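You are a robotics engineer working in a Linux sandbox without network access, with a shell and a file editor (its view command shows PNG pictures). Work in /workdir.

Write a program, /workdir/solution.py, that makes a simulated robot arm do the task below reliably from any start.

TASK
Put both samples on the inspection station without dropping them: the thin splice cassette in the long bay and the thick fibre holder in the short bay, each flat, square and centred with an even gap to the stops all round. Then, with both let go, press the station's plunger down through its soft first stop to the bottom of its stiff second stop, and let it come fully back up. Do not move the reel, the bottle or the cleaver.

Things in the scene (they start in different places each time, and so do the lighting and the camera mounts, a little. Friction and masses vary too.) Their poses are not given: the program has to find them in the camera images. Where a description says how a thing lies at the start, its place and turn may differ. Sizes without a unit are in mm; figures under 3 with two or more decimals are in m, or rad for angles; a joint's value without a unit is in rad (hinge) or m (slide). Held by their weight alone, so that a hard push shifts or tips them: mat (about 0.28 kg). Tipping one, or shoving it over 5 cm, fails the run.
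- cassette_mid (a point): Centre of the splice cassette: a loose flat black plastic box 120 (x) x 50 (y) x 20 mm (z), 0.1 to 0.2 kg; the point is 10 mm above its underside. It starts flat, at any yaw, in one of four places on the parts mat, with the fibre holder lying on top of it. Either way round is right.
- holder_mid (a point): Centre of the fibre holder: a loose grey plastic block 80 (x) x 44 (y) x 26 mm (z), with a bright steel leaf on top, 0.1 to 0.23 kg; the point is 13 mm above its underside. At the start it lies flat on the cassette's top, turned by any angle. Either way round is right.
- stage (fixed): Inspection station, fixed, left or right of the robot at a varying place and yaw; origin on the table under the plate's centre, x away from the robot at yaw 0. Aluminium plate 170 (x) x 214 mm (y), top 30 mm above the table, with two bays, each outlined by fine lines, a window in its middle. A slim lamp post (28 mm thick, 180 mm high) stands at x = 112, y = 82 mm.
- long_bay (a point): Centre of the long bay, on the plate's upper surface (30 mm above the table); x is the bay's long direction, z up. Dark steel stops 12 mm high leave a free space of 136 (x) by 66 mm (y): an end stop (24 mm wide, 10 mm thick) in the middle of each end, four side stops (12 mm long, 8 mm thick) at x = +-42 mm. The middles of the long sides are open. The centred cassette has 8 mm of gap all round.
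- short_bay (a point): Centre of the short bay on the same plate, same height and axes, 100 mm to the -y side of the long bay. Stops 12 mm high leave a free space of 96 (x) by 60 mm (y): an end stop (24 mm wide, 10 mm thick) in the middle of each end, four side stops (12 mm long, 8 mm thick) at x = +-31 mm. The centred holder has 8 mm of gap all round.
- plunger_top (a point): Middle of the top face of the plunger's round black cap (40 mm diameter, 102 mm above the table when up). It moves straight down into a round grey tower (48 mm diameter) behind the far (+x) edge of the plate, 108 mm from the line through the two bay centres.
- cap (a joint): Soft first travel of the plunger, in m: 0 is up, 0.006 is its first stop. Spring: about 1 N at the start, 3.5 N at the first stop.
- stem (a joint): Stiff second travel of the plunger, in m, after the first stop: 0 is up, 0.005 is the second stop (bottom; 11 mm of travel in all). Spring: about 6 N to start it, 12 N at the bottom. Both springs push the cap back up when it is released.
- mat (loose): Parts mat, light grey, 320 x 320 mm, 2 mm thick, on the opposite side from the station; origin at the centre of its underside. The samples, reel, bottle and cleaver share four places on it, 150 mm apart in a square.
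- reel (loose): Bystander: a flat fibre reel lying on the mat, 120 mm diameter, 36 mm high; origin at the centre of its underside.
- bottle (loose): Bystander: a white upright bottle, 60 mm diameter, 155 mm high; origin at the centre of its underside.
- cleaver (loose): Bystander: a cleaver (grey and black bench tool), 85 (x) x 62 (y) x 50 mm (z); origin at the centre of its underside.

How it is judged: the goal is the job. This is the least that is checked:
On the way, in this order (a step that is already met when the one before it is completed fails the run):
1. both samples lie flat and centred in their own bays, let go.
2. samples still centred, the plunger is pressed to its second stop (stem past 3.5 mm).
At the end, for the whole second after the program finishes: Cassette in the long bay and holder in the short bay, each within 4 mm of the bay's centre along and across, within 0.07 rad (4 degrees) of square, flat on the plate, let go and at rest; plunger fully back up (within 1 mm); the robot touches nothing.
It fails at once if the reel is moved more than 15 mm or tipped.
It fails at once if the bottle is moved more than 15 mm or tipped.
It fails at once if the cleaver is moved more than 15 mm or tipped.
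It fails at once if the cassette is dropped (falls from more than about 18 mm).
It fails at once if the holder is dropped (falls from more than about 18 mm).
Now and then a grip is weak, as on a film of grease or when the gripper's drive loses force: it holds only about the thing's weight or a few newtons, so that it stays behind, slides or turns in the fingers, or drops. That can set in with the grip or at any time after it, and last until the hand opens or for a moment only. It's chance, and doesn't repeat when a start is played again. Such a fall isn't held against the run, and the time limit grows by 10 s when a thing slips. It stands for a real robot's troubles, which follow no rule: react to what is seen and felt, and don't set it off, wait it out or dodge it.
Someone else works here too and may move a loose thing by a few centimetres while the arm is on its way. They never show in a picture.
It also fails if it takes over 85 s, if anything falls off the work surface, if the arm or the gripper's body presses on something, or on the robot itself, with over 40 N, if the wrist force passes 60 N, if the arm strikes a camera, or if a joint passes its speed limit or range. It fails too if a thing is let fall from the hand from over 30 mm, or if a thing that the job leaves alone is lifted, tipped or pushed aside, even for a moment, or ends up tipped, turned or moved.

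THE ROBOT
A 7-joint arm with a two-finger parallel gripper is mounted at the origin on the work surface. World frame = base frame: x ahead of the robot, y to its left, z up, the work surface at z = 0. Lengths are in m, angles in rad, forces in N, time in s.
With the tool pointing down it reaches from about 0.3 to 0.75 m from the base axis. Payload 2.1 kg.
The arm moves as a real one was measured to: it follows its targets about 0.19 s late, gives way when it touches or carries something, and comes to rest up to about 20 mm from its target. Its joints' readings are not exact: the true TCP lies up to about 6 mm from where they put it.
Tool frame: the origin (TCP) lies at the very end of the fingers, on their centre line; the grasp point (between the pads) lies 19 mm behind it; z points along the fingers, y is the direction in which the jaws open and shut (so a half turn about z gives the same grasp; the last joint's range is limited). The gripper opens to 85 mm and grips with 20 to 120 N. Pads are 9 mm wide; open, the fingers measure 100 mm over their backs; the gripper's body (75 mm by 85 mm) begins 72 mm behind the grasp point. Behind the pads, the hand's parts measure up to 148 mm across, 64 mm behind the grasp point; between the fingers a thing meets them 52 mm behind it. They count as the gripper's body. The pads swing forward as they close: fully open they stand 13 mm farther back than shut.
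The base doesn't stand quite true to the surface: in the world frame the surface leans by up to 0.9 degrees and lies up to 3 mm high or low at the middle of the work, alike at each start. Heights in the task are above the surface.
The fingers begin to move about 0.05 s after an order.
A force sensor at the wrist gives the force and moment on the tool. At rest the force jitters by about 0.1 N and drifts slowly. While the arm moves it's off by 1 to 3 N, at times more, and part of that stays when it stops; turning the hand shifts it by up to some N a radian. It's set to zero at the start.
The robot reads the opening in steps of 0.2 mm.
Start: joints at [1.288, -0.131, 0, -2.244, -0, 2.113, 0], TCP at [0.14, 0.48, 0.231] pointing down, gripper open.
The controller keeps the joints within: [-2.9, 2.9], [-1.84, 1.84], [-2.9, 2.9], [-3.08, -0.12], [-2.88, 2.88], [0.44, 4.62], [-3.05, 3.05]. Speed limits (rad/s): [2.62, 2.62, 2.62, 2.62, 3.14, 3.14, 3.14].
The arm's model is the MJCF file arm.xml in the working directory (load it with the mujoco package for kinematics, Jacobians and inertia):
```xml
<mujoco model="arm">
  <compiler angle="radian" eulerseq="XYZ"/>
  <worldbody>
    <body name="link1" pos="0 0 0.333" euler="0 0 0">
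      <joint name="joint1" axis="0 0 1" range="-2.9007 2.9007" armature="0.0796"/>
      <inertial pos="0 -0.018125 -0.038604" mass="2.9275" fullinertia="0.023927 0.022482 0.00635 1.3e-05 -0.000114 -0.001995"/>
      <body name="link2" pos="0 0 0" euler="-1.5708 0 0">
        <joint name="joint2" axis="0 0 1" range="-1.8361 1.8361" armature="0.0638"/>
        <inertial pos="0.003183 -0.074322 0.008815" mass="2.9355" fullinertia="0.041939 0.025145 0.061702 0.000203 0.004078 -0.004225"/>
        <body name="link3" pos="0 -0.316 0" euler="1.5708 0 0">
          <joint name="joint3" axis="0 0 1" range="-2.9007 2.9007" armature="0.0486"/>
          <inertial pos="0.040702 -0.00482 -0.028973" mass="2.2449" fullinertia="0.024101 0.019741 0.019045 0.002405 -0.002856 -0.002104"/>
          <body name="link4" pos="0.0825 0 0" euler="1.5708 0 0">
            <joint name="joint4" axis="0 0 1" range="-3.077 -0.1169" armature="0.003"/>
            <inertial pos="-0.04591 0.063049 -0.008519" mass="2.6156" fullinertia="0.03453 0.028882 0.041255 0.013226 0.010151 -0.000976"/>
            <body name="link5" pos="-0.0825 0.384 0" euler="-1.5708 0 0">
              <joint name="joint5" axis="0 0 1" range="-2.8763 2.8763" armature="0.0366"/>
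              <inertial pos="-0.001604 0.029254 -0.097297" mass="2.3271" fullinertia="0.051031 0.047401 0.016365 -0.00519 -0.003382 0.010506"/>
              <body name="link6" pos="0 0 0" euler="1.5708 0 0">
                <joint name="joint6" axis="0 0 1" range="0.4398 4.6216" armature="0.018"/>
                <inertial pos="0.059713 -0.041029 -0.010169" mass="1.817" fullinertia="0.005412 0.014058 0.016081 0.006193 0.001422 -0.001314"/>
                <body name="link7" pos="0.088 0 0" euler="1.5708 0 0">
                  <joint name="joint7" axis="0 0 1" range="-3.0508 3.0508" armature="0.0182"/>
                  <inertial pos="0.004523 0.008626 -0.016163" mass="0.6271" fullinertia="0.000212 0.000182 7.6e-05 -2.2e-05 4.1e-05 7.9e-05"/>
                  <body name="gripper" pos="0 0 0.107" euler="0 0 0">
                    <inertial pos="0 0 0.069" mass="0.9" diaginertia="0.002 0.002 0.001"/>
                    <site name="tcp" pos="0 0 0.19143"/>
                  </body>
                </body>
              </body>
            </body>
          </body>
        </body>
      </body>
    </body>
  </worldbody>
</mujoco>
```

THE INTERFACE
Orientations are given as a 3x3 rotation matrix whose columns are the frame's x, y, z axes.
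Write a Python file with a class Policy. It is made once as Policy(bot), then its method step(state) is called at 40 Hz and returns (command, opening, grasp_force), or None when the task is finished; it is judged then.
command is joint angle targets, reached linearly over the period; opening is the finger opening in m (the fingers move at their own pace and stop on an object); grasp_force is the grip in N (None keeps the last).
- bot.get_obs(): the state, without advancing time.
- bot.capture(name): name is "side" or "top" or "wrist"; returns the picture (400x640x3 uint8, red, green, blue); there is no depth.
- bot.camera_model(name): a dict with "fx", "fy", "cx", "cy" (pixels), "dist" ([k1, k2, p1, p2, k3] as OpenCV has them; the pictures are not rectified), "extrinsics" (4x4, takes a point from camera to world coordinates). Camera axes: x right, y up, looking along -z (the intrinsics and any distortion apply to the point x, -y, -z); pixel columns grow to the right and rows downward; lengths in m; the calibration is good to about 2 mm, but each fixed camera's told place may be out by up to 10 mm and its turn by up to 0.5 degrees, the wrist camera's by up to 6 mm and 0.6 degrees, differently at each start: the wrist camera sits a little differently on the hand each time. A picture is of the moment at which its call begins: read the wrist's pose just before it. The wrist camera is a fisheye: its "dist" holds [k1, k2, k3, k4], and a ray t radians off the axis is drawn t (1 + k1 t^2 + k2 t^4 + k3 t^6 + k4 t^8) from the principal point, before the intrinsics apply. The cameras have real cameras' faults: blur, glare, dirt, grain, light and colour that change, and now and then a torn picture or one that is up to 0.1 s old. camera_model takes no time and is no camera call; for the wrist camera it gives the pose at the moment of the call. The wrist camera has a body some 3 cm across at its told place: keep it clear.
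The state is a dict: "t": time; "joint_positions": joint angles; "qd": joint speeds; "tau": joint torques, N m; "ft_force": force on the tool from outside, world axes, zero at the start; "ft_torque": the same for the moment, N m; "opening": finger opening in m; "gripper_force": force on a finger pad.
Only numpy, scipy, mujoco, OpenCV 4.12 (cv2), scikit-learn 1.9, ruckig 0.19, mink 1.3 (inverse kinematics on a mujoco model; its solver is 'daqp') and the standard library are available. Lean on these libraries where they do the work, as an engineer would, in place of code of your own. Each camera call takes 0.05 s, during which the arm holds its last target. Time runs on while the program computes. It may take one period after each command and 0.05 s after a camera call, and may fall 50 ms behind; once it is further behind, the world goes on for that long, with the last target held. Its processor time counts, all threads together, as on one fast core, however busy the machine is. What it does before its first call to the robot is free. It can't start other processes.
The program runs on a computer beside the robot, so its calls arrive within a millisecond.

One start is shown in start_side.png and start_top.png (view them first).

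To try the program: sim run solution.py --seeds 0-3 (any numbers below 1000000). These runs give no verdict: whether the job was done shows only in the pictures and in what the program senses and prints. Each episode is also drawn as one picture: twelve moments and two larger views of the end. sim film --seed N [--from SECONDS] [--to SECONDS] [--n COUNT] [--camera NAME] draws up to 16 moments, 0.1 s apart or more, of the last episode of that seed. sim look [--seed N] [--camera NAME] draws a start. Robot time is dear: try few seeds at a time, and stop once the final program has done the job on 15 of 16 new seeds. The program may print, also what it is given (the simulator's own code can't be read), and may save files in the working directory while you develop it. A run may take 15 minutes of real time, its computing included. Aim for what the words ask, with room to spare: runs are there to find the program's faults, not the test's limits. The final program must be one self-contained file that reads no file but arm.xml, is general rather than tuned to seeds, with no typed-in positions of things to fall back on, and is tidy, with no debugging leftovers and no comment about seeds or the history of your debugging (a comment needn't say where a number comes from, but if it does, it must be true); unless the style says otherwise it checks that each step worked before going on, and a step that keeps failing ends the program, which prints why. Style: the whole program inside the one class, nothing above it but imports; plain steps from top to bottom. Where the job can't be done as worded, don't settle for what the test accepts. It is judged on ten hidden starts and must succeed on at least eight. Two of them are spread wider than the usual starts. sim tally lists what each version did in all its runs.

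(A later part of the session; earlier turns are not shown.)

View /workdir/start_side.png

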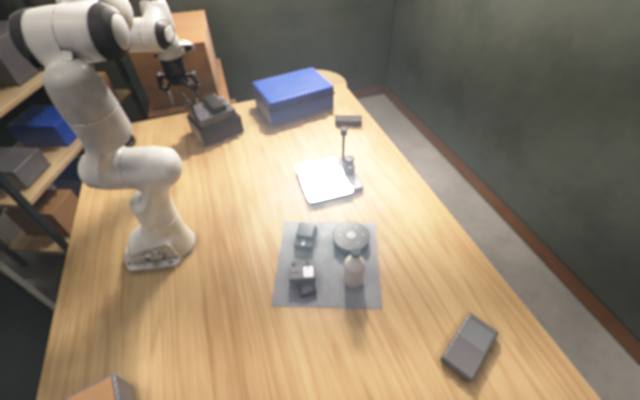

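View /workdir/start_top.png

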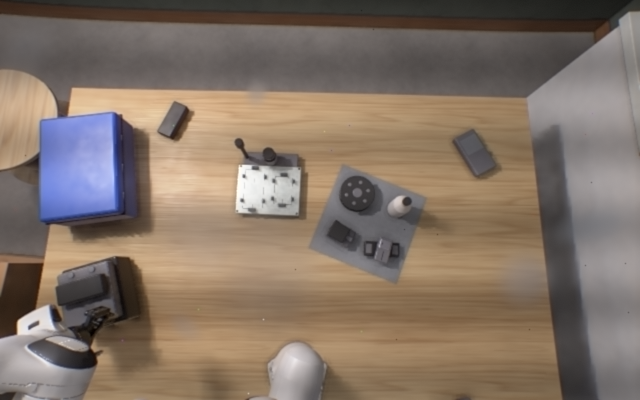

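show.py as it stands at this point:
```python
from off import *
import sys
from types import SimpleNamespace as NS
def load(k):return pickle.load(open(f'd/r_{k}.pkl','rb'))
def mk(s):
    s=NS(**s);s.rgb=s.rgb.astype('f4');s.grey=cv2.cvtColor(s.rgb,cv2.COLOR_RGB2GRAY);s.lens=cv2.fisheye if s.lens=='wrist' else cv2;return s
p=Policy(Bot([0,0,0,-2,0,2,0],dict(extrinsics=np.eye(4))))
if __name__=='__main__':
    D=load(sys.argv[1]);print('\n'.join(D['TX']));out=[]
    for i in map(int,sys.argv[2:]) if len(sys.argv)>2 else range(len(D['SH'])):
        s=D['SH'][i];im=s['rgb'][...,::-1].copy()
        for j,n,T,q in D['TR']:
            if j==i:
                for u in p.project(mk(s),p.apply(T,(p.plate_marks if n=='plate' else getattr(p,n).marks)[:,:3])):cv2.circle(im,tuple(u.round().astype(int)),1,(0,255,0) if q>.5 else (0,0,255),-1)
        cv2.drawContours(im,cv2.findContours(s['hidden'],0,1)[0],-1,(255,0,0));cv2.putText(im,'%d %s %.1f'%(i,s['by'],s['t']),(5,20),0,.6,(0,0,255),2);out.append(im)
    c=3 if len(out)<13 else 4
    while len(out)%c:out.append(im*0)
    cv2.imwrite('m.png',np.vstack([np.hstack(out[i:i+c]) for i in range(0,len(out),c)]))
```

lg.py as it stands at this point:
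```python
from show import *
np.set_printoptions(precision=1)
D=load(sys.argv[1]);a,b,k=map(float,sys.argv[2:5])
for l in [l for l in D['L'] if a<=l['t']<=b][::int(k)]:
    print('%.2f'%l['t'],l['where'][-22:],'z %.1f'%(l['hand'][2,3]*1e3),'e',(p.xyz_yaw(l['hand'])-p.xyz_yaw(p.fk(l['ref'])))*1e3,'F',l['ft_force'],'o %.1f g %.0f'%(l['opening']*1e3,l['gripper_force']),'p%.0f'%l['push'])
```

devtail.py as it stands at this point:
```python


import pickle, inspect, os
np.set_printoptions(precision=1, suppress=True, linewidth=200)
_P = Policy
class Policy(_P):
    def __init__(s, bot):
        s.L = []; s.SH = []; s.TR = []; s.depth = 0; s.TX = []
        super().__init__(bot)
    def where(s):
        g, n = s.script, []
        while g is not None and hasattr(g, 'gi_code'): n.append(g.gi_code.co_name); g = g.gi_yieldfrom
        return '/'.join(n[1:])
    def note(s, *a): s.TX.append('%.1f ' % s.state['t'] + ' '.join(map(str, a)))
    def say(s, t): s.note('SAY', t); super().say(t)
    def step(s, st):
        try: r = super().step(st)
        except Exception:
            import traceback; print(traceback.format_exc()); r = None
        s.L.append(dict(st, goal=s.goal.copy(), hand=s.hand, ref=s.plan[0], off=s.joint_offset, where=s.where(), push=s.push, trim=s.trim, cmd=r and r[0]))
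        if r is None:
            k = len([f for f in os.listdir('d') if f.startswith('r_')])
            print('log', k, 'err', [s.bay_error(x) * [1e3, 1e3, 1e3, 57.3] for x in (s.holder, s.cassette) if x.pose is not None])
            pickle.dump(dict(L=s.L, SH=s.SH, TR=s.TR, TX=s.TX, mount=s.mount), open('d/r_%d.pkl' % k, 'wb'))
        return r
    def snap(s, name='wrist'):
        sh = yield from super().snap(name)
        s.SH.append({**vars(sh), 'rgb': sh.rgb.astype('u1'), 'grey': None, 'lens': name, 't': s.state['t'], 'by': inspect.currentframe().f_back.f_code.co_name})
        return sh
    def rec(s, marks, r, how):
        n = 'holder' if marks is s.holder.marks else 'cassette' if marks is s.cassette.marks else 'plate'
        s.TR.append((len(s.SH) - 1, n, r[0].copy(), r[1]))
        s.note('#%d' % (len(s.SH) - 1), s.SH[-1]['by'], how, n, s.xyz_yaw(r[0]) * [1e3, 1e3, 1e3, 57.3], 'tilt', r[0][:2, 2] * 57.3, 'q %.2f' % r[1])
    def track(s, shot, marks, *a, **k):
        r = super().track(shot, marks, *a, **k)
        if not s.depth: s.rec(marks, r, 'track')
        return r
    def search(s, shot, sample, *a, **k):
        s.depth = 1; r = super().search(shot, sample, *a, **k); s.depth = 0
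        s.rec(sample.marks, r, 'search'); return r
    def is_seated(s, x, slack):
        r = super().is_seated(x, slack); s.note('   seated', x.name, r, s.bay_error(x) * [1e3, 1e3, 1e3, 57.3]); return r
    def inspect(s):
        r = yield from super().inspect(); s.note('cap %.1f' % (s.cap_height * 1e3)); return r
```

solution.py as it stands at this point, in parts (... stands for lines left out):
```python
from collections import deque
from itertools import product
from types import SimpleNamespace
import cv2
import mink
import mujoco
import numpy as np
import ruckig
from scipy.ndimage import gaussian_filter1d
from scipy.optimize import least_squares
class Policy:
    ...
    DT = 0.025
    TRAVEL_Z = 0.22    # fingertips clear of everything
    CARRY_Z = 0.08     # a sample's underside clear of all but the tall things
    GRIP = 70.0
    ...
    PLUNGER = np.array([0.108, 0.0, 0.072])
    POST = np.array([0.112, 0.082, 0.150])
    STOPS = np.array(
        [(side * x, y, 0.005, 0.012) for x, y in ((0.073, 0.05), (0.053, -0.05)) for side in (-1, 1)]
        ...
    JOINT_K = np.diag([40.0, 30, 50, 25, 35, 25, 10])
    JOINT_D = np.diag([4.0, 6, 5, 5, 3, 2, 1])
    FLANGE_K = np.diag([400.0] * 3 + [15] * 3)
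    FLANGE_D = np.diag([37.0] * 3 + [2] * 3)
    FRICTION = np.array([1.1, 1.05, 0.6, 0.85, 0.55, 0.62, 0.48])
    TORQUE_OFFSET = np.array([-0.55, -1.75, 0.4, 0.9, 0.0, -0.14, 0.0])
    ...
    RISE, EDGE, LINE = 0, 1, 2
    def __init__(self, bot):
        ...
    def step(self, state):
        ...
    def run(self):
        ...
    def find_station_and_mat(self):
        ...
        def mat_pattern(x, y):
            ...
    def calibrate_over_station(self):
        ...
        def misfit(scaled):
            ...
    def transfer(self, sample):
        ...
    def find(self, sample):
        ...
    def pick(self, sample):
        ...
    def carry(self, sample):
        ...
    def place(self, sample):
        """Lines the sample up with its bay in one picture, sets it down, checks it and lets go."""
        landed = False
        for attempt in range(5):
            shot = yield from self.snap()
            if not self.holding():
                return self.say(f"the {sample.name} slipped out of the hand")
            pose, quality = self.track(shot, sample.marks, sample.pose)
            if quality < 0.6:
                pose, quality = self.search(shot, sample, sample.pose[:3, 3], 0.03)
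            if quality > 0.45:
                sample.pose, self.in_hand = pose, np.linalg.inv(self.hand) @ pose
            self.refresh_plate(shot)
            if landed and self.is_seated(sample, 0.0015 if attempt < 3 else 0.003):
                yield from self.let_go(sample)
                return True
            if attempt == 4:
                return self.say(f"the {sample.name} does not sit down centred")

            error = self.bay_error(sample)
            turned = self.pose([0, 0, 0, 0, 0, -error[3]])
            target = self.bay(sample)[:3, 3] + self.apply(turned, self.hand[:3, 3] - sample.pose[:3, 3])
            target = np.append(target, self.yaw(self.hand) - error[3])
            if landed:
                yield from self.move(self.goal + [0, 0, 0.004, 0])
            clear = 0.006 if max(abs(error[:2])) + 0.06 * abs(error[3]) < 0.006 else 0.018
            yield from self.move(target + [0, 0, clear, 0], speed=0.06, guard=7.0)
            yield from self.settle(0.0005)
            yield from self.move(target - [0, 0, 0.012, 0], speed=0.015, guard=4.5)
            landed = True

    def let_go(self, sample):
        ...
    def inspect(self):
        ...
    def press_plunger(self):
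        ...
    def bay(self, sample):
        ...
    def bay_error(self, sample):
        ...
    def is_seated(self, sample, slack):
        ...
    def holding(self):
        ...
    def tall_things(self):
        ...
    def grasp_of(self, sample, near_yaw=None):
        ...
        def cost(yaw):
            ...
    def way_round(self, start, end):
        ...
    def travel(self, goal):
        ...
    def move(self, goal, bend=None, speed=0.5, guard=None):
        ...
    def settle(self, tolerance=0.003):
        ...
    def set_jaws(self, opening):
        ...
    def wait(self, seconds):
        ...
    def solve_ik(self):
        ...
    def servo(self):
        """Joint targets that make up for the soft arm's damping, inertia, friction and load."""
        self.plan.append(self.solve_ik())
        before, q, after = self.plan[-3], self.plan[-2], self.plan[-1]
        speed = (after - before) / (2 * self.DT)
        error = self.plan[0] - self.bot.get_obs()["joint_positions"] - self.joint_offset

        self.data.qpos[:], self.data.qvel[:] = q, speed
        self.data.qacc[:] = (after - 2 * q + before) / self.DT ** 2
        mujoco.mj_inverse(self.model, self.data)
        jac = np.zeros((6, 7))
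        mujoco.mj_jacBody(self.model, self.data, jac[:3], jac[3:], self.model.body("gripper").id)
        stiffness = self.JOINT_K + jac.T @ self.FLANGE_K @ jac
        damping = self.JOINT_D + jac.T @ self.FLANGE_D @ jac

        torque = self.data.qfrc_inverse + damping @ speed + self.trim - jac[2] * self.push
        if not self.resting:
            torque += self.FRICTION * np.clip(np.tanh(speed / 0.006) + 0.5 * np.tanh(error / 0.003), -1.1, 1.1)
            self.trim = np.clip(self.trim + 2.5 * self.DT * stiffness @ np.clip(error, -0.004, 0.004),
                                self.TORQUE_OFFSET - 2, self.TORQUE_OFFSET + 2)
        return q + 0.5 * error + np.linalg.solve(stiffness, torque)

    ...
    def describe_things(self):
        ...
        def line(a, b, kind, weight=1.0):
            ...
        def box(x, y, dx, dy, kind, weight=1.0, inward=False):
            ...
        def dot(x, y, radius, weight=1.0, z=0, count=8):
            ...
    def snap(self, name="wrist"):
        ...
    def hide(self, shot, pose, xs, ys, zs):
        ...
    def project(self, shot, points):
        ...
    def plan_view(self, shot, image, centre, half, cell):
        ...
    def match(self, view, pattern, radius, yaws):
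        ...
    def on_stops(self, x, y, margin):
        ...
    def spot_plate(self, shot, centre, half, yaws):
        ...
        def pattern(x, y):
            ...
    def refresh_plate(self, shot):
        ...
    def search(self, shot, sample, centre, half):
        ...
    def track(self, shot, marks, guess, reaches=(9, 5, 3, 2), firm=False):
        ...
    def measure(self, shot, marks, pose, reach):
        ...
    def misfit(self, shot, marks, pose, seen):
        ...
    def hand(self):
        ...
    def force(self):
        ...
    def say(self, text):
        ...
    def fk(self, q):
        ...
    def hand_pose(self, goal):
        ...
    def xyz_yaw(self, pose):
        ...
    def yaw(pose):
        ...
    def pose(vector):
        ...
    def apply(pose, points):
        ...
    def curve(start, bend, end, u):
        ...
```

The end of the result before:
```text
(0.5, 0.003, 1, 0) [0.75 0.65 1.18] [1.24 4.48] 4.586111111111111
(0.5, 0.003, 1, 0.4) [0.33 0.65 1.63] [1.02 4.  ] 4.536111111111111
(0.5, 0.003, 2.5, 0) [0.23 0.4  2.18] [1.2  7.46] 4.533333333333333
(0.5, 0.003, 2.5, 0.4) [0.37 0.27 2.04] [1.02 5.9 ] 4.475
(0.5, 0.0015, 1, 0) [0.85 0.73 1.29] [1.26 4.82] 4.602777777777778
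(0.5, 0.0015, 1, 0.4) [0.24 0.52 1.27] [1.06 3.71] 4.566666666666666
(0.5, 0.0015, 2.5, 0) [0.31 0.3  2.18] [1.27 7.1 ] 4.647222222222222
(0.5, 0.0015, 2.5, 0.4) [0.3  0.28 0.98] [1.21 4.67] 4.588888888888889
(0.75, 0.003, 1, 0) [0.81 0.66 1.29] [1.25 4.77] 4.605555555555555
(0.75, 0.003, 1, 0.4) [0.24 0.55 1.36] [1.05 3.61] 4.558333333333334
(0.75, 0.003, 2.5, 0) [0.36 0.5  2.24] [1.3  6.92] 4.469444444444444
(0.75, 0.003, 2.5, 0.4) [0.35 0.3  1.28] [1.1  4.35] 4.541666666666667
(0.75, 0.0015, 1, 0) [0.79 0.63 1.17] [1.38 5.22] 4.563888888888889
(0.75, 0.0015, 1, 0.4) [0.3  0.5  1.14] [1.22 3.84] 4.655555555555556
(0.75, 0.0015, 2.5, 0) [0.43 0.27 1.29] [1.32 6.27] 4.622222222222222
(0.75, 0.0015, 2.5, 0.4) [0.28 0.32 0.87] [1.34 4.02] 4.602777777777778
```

```bash
cd /workdir; sed -i 's|0.5 \* np.tanh(error / 0.003)|0.7 * np.tanh(error / 0.003)|; s|q + 0.5 \* error|q + 0.4 * error|; s|settle(0.0005)|settle(0.0007)|' solution.py; time sh go.sh 2-5
```

```text
seed 2: ran (49.75 s, 0.65 s of it while the program computed)
  peaks (forces smoothed over 0.04 s; joint_speed as a share of its limit): {'wrist_N': 21.26, 'joint_speed': 0.61}
  printed:
    48.3 s: done
    log 1 err [array([ 1.3,  0.7, -0.2,  0.9]), array([ 1.2,  0.3,  0.1, -0.2])]
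seed 3: stopped at 85.00 s: out of time (85.0 s, 0.95 s of it while the program computed)
  peaks (forces smoothed over 0.04 s; joint_speed as a share of its limit): {'wrist_N': 9.55, 'joint_speed': 0.55}
  printed:
    32.0 s: the holder does not sit down centred
    54.0 s: the holder does not sit down centred
    59.1 s: the holder is not under the hand
seed 4: ran (49.97 s, 0.49 s of it while the program computed)
  peaks (forces smoothed over 0.04 s; joint_speed as a share of its limit): {'wrist_N': 21.47, 'joint_speed': 0.73}
  printed:
    48.6 s: done
    log 2 err [array([ 0. ,  0.4, -0.1,  0. ]), array([ 1.2, -0. , -0. , -0.2])]
seed 5: ran (53.41 s, 0.48 s of it while the program computed)
  peaks (forces smoothed over 0.04 s; joint_speed as a share of its limit): {'wrist_N': 21.41, 'joint_speed': 0.55}
  printed:
    52.0 s: done
    log 3 err [array([ 0.7, -0.8, -2.6,  0.5]), array([ 2. ,  0. , -0.1,  0. ])]
seed 2 drawn, picture: /workdir/pics/film_19_2.png
seed 3 drawn, picture: /workdir/pics/film_19_3.png
seed 4 drawn, picture: /workdir/pics/film_19_4.png
seed 5 drawn, picture: /workdir/pics/film_19_5.png
4 run

real	2m13.910s
user	0m0.044s
sys	0m0.008s
```

```bash
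cd /workdir; sed -i "s/        if r is None:/        if st['t'] > getattr(s, 'TMAX', 83): r = None; print('DEV TIME STOP')\n        if r is None:/" devtail.py; python show.py 3 | tail -32; python lg.py 2 42 47.5 4; cat solution.py devtail.py > dev.py; echo "Policy.TMAX=34" >> dev.py; sim run dev.py --seeds 3; cp m.png m2.png; python show.py 4
```

View /workdir/pics/film_19_3.png

View /workdir/m.png

```text
17.9 #7 place search holder [ 459.8 -362.    79.4  -11.4] tilt [-0.3  1.2] q 0.67
17.9 #7 place track plate [ 469.3 -311.9   26.6  -11.7] tilt [-0.4 -0.2] q 0.61
20.2 #8 place track holder [ 460.5 -361.9   49.7  -12.5] tilt [-2.1  0.5] q 0.61
20.2 #8 place track plate [ 469.1 -311.8   26.5  -11.7] tilt [-0.4 -0.2] q 0.62
20.2    seated holder False [ 1.8 -0.7 -2.5 -0.8]
22.8 #9 place track holder [ 460.7 -361.8   49.5  -11.9] tilt [-2.3  0.3] q 0.60
22.8 #9 place track plate [ 469.1 -311.8   26.5  -11.7] tilt [-0.4 -0.2] q 0.58
22.8    seated holder False [ 2.  -0.6 -2.7 -0.2]
25.5 #10 place track holder [ 460.3 -361.4   49.3  -11.6] tilt [-2.5  0.2] q 0.60
25.5 #10 place track plate [ 469.1 -311.8   26.5  -11.7] tilt [-0.4 -0.2] q 0.61
25.5    seated holder True [ 1.6 -0.2 -3.   0. ]
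29.4 #11 find search cassette [555.1 130.   21.4  -3.5] tilt [-0. -0.] q 0.95
31.4 #12 pick search cassette [554.5 129.8  21.4 176.5] tilt [-0.3 -0.2] q 0.84
33.1 #13 pick track cassette [554.1 129.6  21.6 176.5] tilt [ 0.4 -0.1] q 0.62
37.5 #14 place track cassette [ 479.6 -264.    71.7  168.3] tilt [ 0.4 -0. ] q 0.74
37.5 #14 place track plate [ 469.2 -311.4   25.6  -11.7] tilt [-0.4 -0.2] q 0.79
39.5 #15 place track cassette [ 480.3 -262.7   47.5  168.5] tilt [ 0.8 -0.1] q 0.74
39.5 #15 place track plate [ 469.  -311.3   26.2  -11.7] tilt [-0.5 -0.3] q 0.67
39.5    seated cassette True [1.3 0.  0.9 0.2]
41.8 #16 inspect track plate [ 469.4 -311.5   26.1  -11.7] tilt [-0.5 -0.4] q 0.81
41.8 #16 inspect track holder [ 459.7 -361.6   48.3  -11.3] tilt [-0.5 -0.4] q 0.89
41.8    seated holder True [ 0.9 -0.9 -3.5  0.5]
41.8 #16 inspect track cassette [ 481.3 -263.    46.6  168.3] tilt [-0.5 -0.4] q 0.79
41.8    seated cassette True [ 2.  -0.   0.1  0. ]
41.8 cap -0.4
52.0 #17 inspect track plate [ 469.4 -311.4   26.3  -11.7] tilt [-0.5 -0.4] q 0.82
52.0 #17 inspect track holder [ 459.6 -361.5   49.3  -11.3] tilt [-0.5 -0.4] q 0.89
52.0    seated holder True [ 0.7 -0.8 -2.6  0.5]
52.0 #17 inspect track cassette [ 481.3 -263.    46.7  168.3] tilt [-0.5 -0.4] q 0.80
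52.0    seated cassette True [ 2.   0.  -0.1  0. ]
52.0 cap -0.5
52.0 SAY done
42.01 press_plunger z 98.7 e [-0.   0.4  0.5  0.7] F [-1.9  0.1  6. ] o -0.0 g 3 p0
42.11 press_plunger z 98.7 e [-0.   0.4  0.4  0.7] F [-2.   0.1  5.5] o -0.0 g 3 p2
42.21 press_plunger z 99.2 e [0.1 0.4 1.  0.7] F [-3.1 -0.7  4.3] o -0.0 g 2 p3
42.31 press_plunger z 99.2 e [0.1 0.4 0.9 0.7] F [-2.8 -0.3  4.6] o -0.0 g 2 p4
42.41 press_plunger z 99.1 e [0.  0.4 0.9 0.7] F [-2.3 -0.2  5.4] o -0.0 g 3 p5
42.51 press_plunger z 99.0 e [-0.   0.4  0.8  0.7] F [-1.9 -0.1  5.9] o -0.0 g 3 p6
42.61 press_plunger z 98.9 e [-0.1  0.3  0.7  0.7] F [-1.1 -0.2  6.1] o -0.0 g 3 p7
42.71 press_plunger z 98.4 e [-0.3  0.3  0.2  0.7] F [0.5 0.4 6.6] o -0.0 g 3 p9
42.81 press_plunger z 97.9 e [-0.5  0.3 -0.4  0.7] F [2.2 0.9 7. ] o -0.0 g 3 p10
42.91 press_plunger z 97.5 e [-0.6  0.2 -0.8  0.7] F [2.9 1.4 7.5] o 0.0 g 4 p11
43.01 press_plunger z 96.9 e [-0.6  0.2 -1.3  0.7] F [3.  1.  7.7] o 0.0 g 4 p12
43.11 press_plunger z 96.1 e [-0.6  0.2 -2.1  0.7] F [3.2 1.5 8.6] o 0.0 g 4 p14
43.21 press_plunger z 95.4 e [-0.6  0.2 -2.8  0.7] F [2.9 1.3 9.2] o 0.0 g 5 p15
43.31 press_plunger z 94.8 e [-0.7  0.2 -3.4  0.7] F [3.  1.3 9.9] o 0.0 g 5 p16
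43.41 press_plunger z 94.2 e [-0.7  0.2 -4.   0.7] F [ 3.   1.3 10.8] o 0.0 g 5 p17
43.51 press_plunger z 93.5 e [-0.7  0.2 -4.7  0.7] F [ 3.   1.3 11.6] o 0.0 g 6 p18
43.61 press_plunger z 93.4 e [-0.7  0.2 -4.8  0.7] F [ 2.5  1.3 13.7] o 0.0 g 7 p20
43.71 press_plunger z 93.3 e [-0.7  0.2 -4.9  0.7] F [ 2.6  1.3 14.3] o 0.0 g 7 p21
43.81 press_plunger z 93.3 e [-0.7  0.2 -5.   0.7] F [ 2.5  1.3 15.7] o 0.0 g 8 p22
43.91 press_plunger z 93.2 e [-0.7  0.2 -5.   0.7] F [ 2.5  1.2 16.7] o 0.0 g 8 p23
44.01 press_plunger z 93.1 e [-0.8  0.2 -5.1  0.7] F [ 2.4  1.2 18.1] o 0.0 g 9 p24
44.11 press_plunger z 93.0 e [-0.8  0.2 -5.2  0.7] F [ 2.3  1.3 19.1] o 0.0 g 10 p26
44.21 press_plunger/wait z 92.9 e [-0.8  0.2 -5.3  0.7] F [ 2.1  1.2 20.3] o 0.0 g 10 p26
44.31 press_plunger/wait z 92.9 e [-0.8  0.2 -5.3  0.7] F [ 2.1  1.2 21.3] o 0.0 g 11 p26
44.41 press_plunger/wait z 92.9 e [-0.8  0.2 -5.3  0.7] F [ 2.   1.3 21.3] o 0.0 g 11 p26
44.51 press_plunger z 92.9 e [-0.8  0.2 -5.3  0.7] F [ 2.   1.1 21.2] o 0.0 g 11 p26
44.61 press_plunger z 92.9 e [-0.8  0.2 -5.3  0.7] F [ 2.1  1.2 21.4] o 0.0 g 11 p23
44.71 press_plunger z 93.0 e [-0.8  0.2 -5.2  0.7] F [ 1.6  1.3 20.2] o 0.0 g 10 p20
44.81 press_plunger z 93.1 e [-0.6  0.2 -5.1  0.7] F [ 0.8  1.  18.2] o 0.0 g 9 p17
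44.91 press_plunger z 93.3 e [-0.5  0.3 -4.9  0.7] F [ 0.1  0.8 15.9] o -0.0 g 8 p14
45.01 press_plunger z 93.5 e [-0.4  0.3 -4.7  0.7] F [-0.2  0.8 13. ] o -0.0 g 7 p11
45.11 press_plunger z 93.7 e [-0.3  0.3 -4.5  0.7] F [-0.3  0.5 11.1] o -0.0 g 6 p8
45.21 press_plunger z 94.8 e [ 0.   0.4 -3.4  0.7] F [-3.6 -0.3 10.3] o -0.0 g 5 p5
45.31 press_plunger z 96.6 e [ 0.1  0.4 -1.7  0.7] F [-3.4 -0.5  8.4] o -0.0 g 4 p2
45.41 press_plunger/move z 98.5 e [0.1 0.4 0.3 0.7] F [-3.5 -0.6  6.2] o -0.0 g 3 p0
45.51 press_plunger/move z 99.6 e [0.1 0.4 1.4 0.7] F [-2.9 -0.5  3.3] o -0.0 g 2 p0
45.61 press_plunger/move z 99.5 e [0.1 0.4 1.2 0.7] F [-2.2 -0.2  3.3] o -0.0 g 2 p0
45.71 press_plunger/move z 99.8 e [0.  0.4 0.7 0.7] F [-1.7  0.1  3. ] o -0.0 g 1 p0
45.81 press_plunger/move z 101.1 e [-0.   0.4  0.2  0.7] F [-1.5 -0.5  2.7] o -0.0 g 1 p0
45.91 press_plunger/move z 103.2 e [-0.   0.4 -0.4  0.7] F [-1.2 -0.1  1.8] o -0.0 g 1 p0
46.01 press_plunger/move z 105.3 e [ 0.1  0.4 -1.3  0.7] F [-0.9 -0.   0.5] o -0.0 g 0 p0
46.11 press_plunger/move z 106.9 e [ 0.4  0.5 -2.4  0.7] F [-0.2  0.2 -0.4] o 0.0 g 0 p0
46.21 press_plunger/move z 108.0 e [ 0.6  0.5 -2.9  0.7] F [-0.3  0.4 -0.1] o 0.0 g 0 p0
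46.31 press_plunger/move z 108.9 e [ 0.6  0.5 -2.6  0.7] F [-0.2  0.2  0. ] o 0.0 g 0 p0
46.41 press_plunger/move z 109.5 e [ 0.8  0.6 -2.   0.7] F [-0.2  0.1 -0.2] o 0.0 g 0 p0
46.51 press_plunger/move z 111.6 e [ 0.6  0.5 -1.2  0.7] F [ 0.1  0.9 -1.3] o 0.0 g 0 p0
46.61 press_plunger/move z 120.7 e [ 0.2  0.4 -0.7  0.7] F [-0.5  0.7 -0.9] o 0.0 g 0 p0
46.71 press_plunger/move z 134.7 e [ 0.1  0.3 -0.5  0.6] F [-0.4  1.7 -0.1] o 0.0 g 0 p0
46.81 press_plunger/move z 146.0 e [ 0.2  0.3 -0.3  0.6] F [0.5 1.  1.4] o 0.0 g 0 p0
46.91 inspect/inspect/move z 149.4 e [ 0.3  0.3 -0.   0.5] F [0.1 0.7 0.6] o 0.0 g 0 p0
47.01 inspect/inspect/move z 149.4 e [ 0.3  0.2 -0.1  0.4] F [0.4 0.3 0. ] o 13.4 g 0 p0
47.11 inspect/inspect/move z 149.8 e [ 0.3 -0.4 -0.  -0.1] F [-0.1  0.5 -0.1] o 28.4 g 0 p0
47.21 inspect/inspect/move z 151.1 e [ 0.6 -1.5  0.  -0.1] F [ 0.  -0.2  0.5] o 43.5 g 0 p0
47.31 inspect/inspect/move z 153.4 e [ 1.2 -2.   0.1 -0.1] F [-1.3  1.3  0.4] o 58.4 g 0 p0
47.41 inspect/inspect/move z 156.2 e [ 1.4 -1.5  0.1 -0.4] F [-0.5  1.5 -0. ] o 73.4 g 0 p0
seed 3: ran (35.31 s, 0.38 s of it while the program computed)
  peaks (forces smoothed over 0.04 s; joint_speed as a share of its limit): {'wrist_N': 9.23, 'joint_speed': 0.55}
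  printed:
    DEV TIME STOP
    log 4 err [array([ 1.1, -0.1, -0.4, -0.4]), array([  0. ,  -0.3, 173.2,   0.2])]
seed 3 drawn, picture: /workdir/pics/film_20_3.png
1 run
2.7 #1 calibrate_over_station track plate [ 574.8 -174.4   33.     4.1] tilt [-0.6  0.5] q 0.82
4.1 #2 calibrate_over_station track plate [ 575.3 -171.6   33.     4.2] tilt [-0.8  0.1] q 0.80
6.1 #3 calibrate_over_station track plate [ 573.5 -172.6   33.1    4.2] tilt [-0.1  0.5] q 0.81
8.4 #4 find search holder [376.2 317.7  44.9  18.9] tilt [ 0.1 -0.9] q 0.96
10.5 #5 pick search holder [376.1 315.4  49.7  19. ] tilt [ 1.5 -2.2] q 0.84
12.2 #6 pick track holder [374.4 313.6  54.2  18. ] tilt [1.8 1.7] q 0.70
18.8 #7 place track holder [ 577.4 -220.5   80.7    3.5] tilt [ 0.3 -3.9] q 0.74
18.8 #7 place track plate [ 573.6 -170.    32.4    3.9] tilt [-0.4 -0.3] q 0.70
21.0 #8 place track holder [ 577.9 -220.    57.5    3.5] tilt [-0.6 -3.7] q 0.66
21.0 #8 place track plate [ 573.5 -170.    32.2    3.9] tilt [-0.4 -0.3] q 0.67
21.0    seated holder True [ 1.1 -0.1 -0.4 -0.4]
25.1 #9 find search cassette [376.5 313.4  25.3 161. ] tilt [0. 0.] q 0.91
27.6 #10 pick search cassette [376.  312.9  25.8 161. ] tilt [-0.3  0.4] q 0.88
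29.2 #11 pick track cassette [375.8 312.7  26.3 161. ] tilt [-0.2  0.1] q 0.63
```

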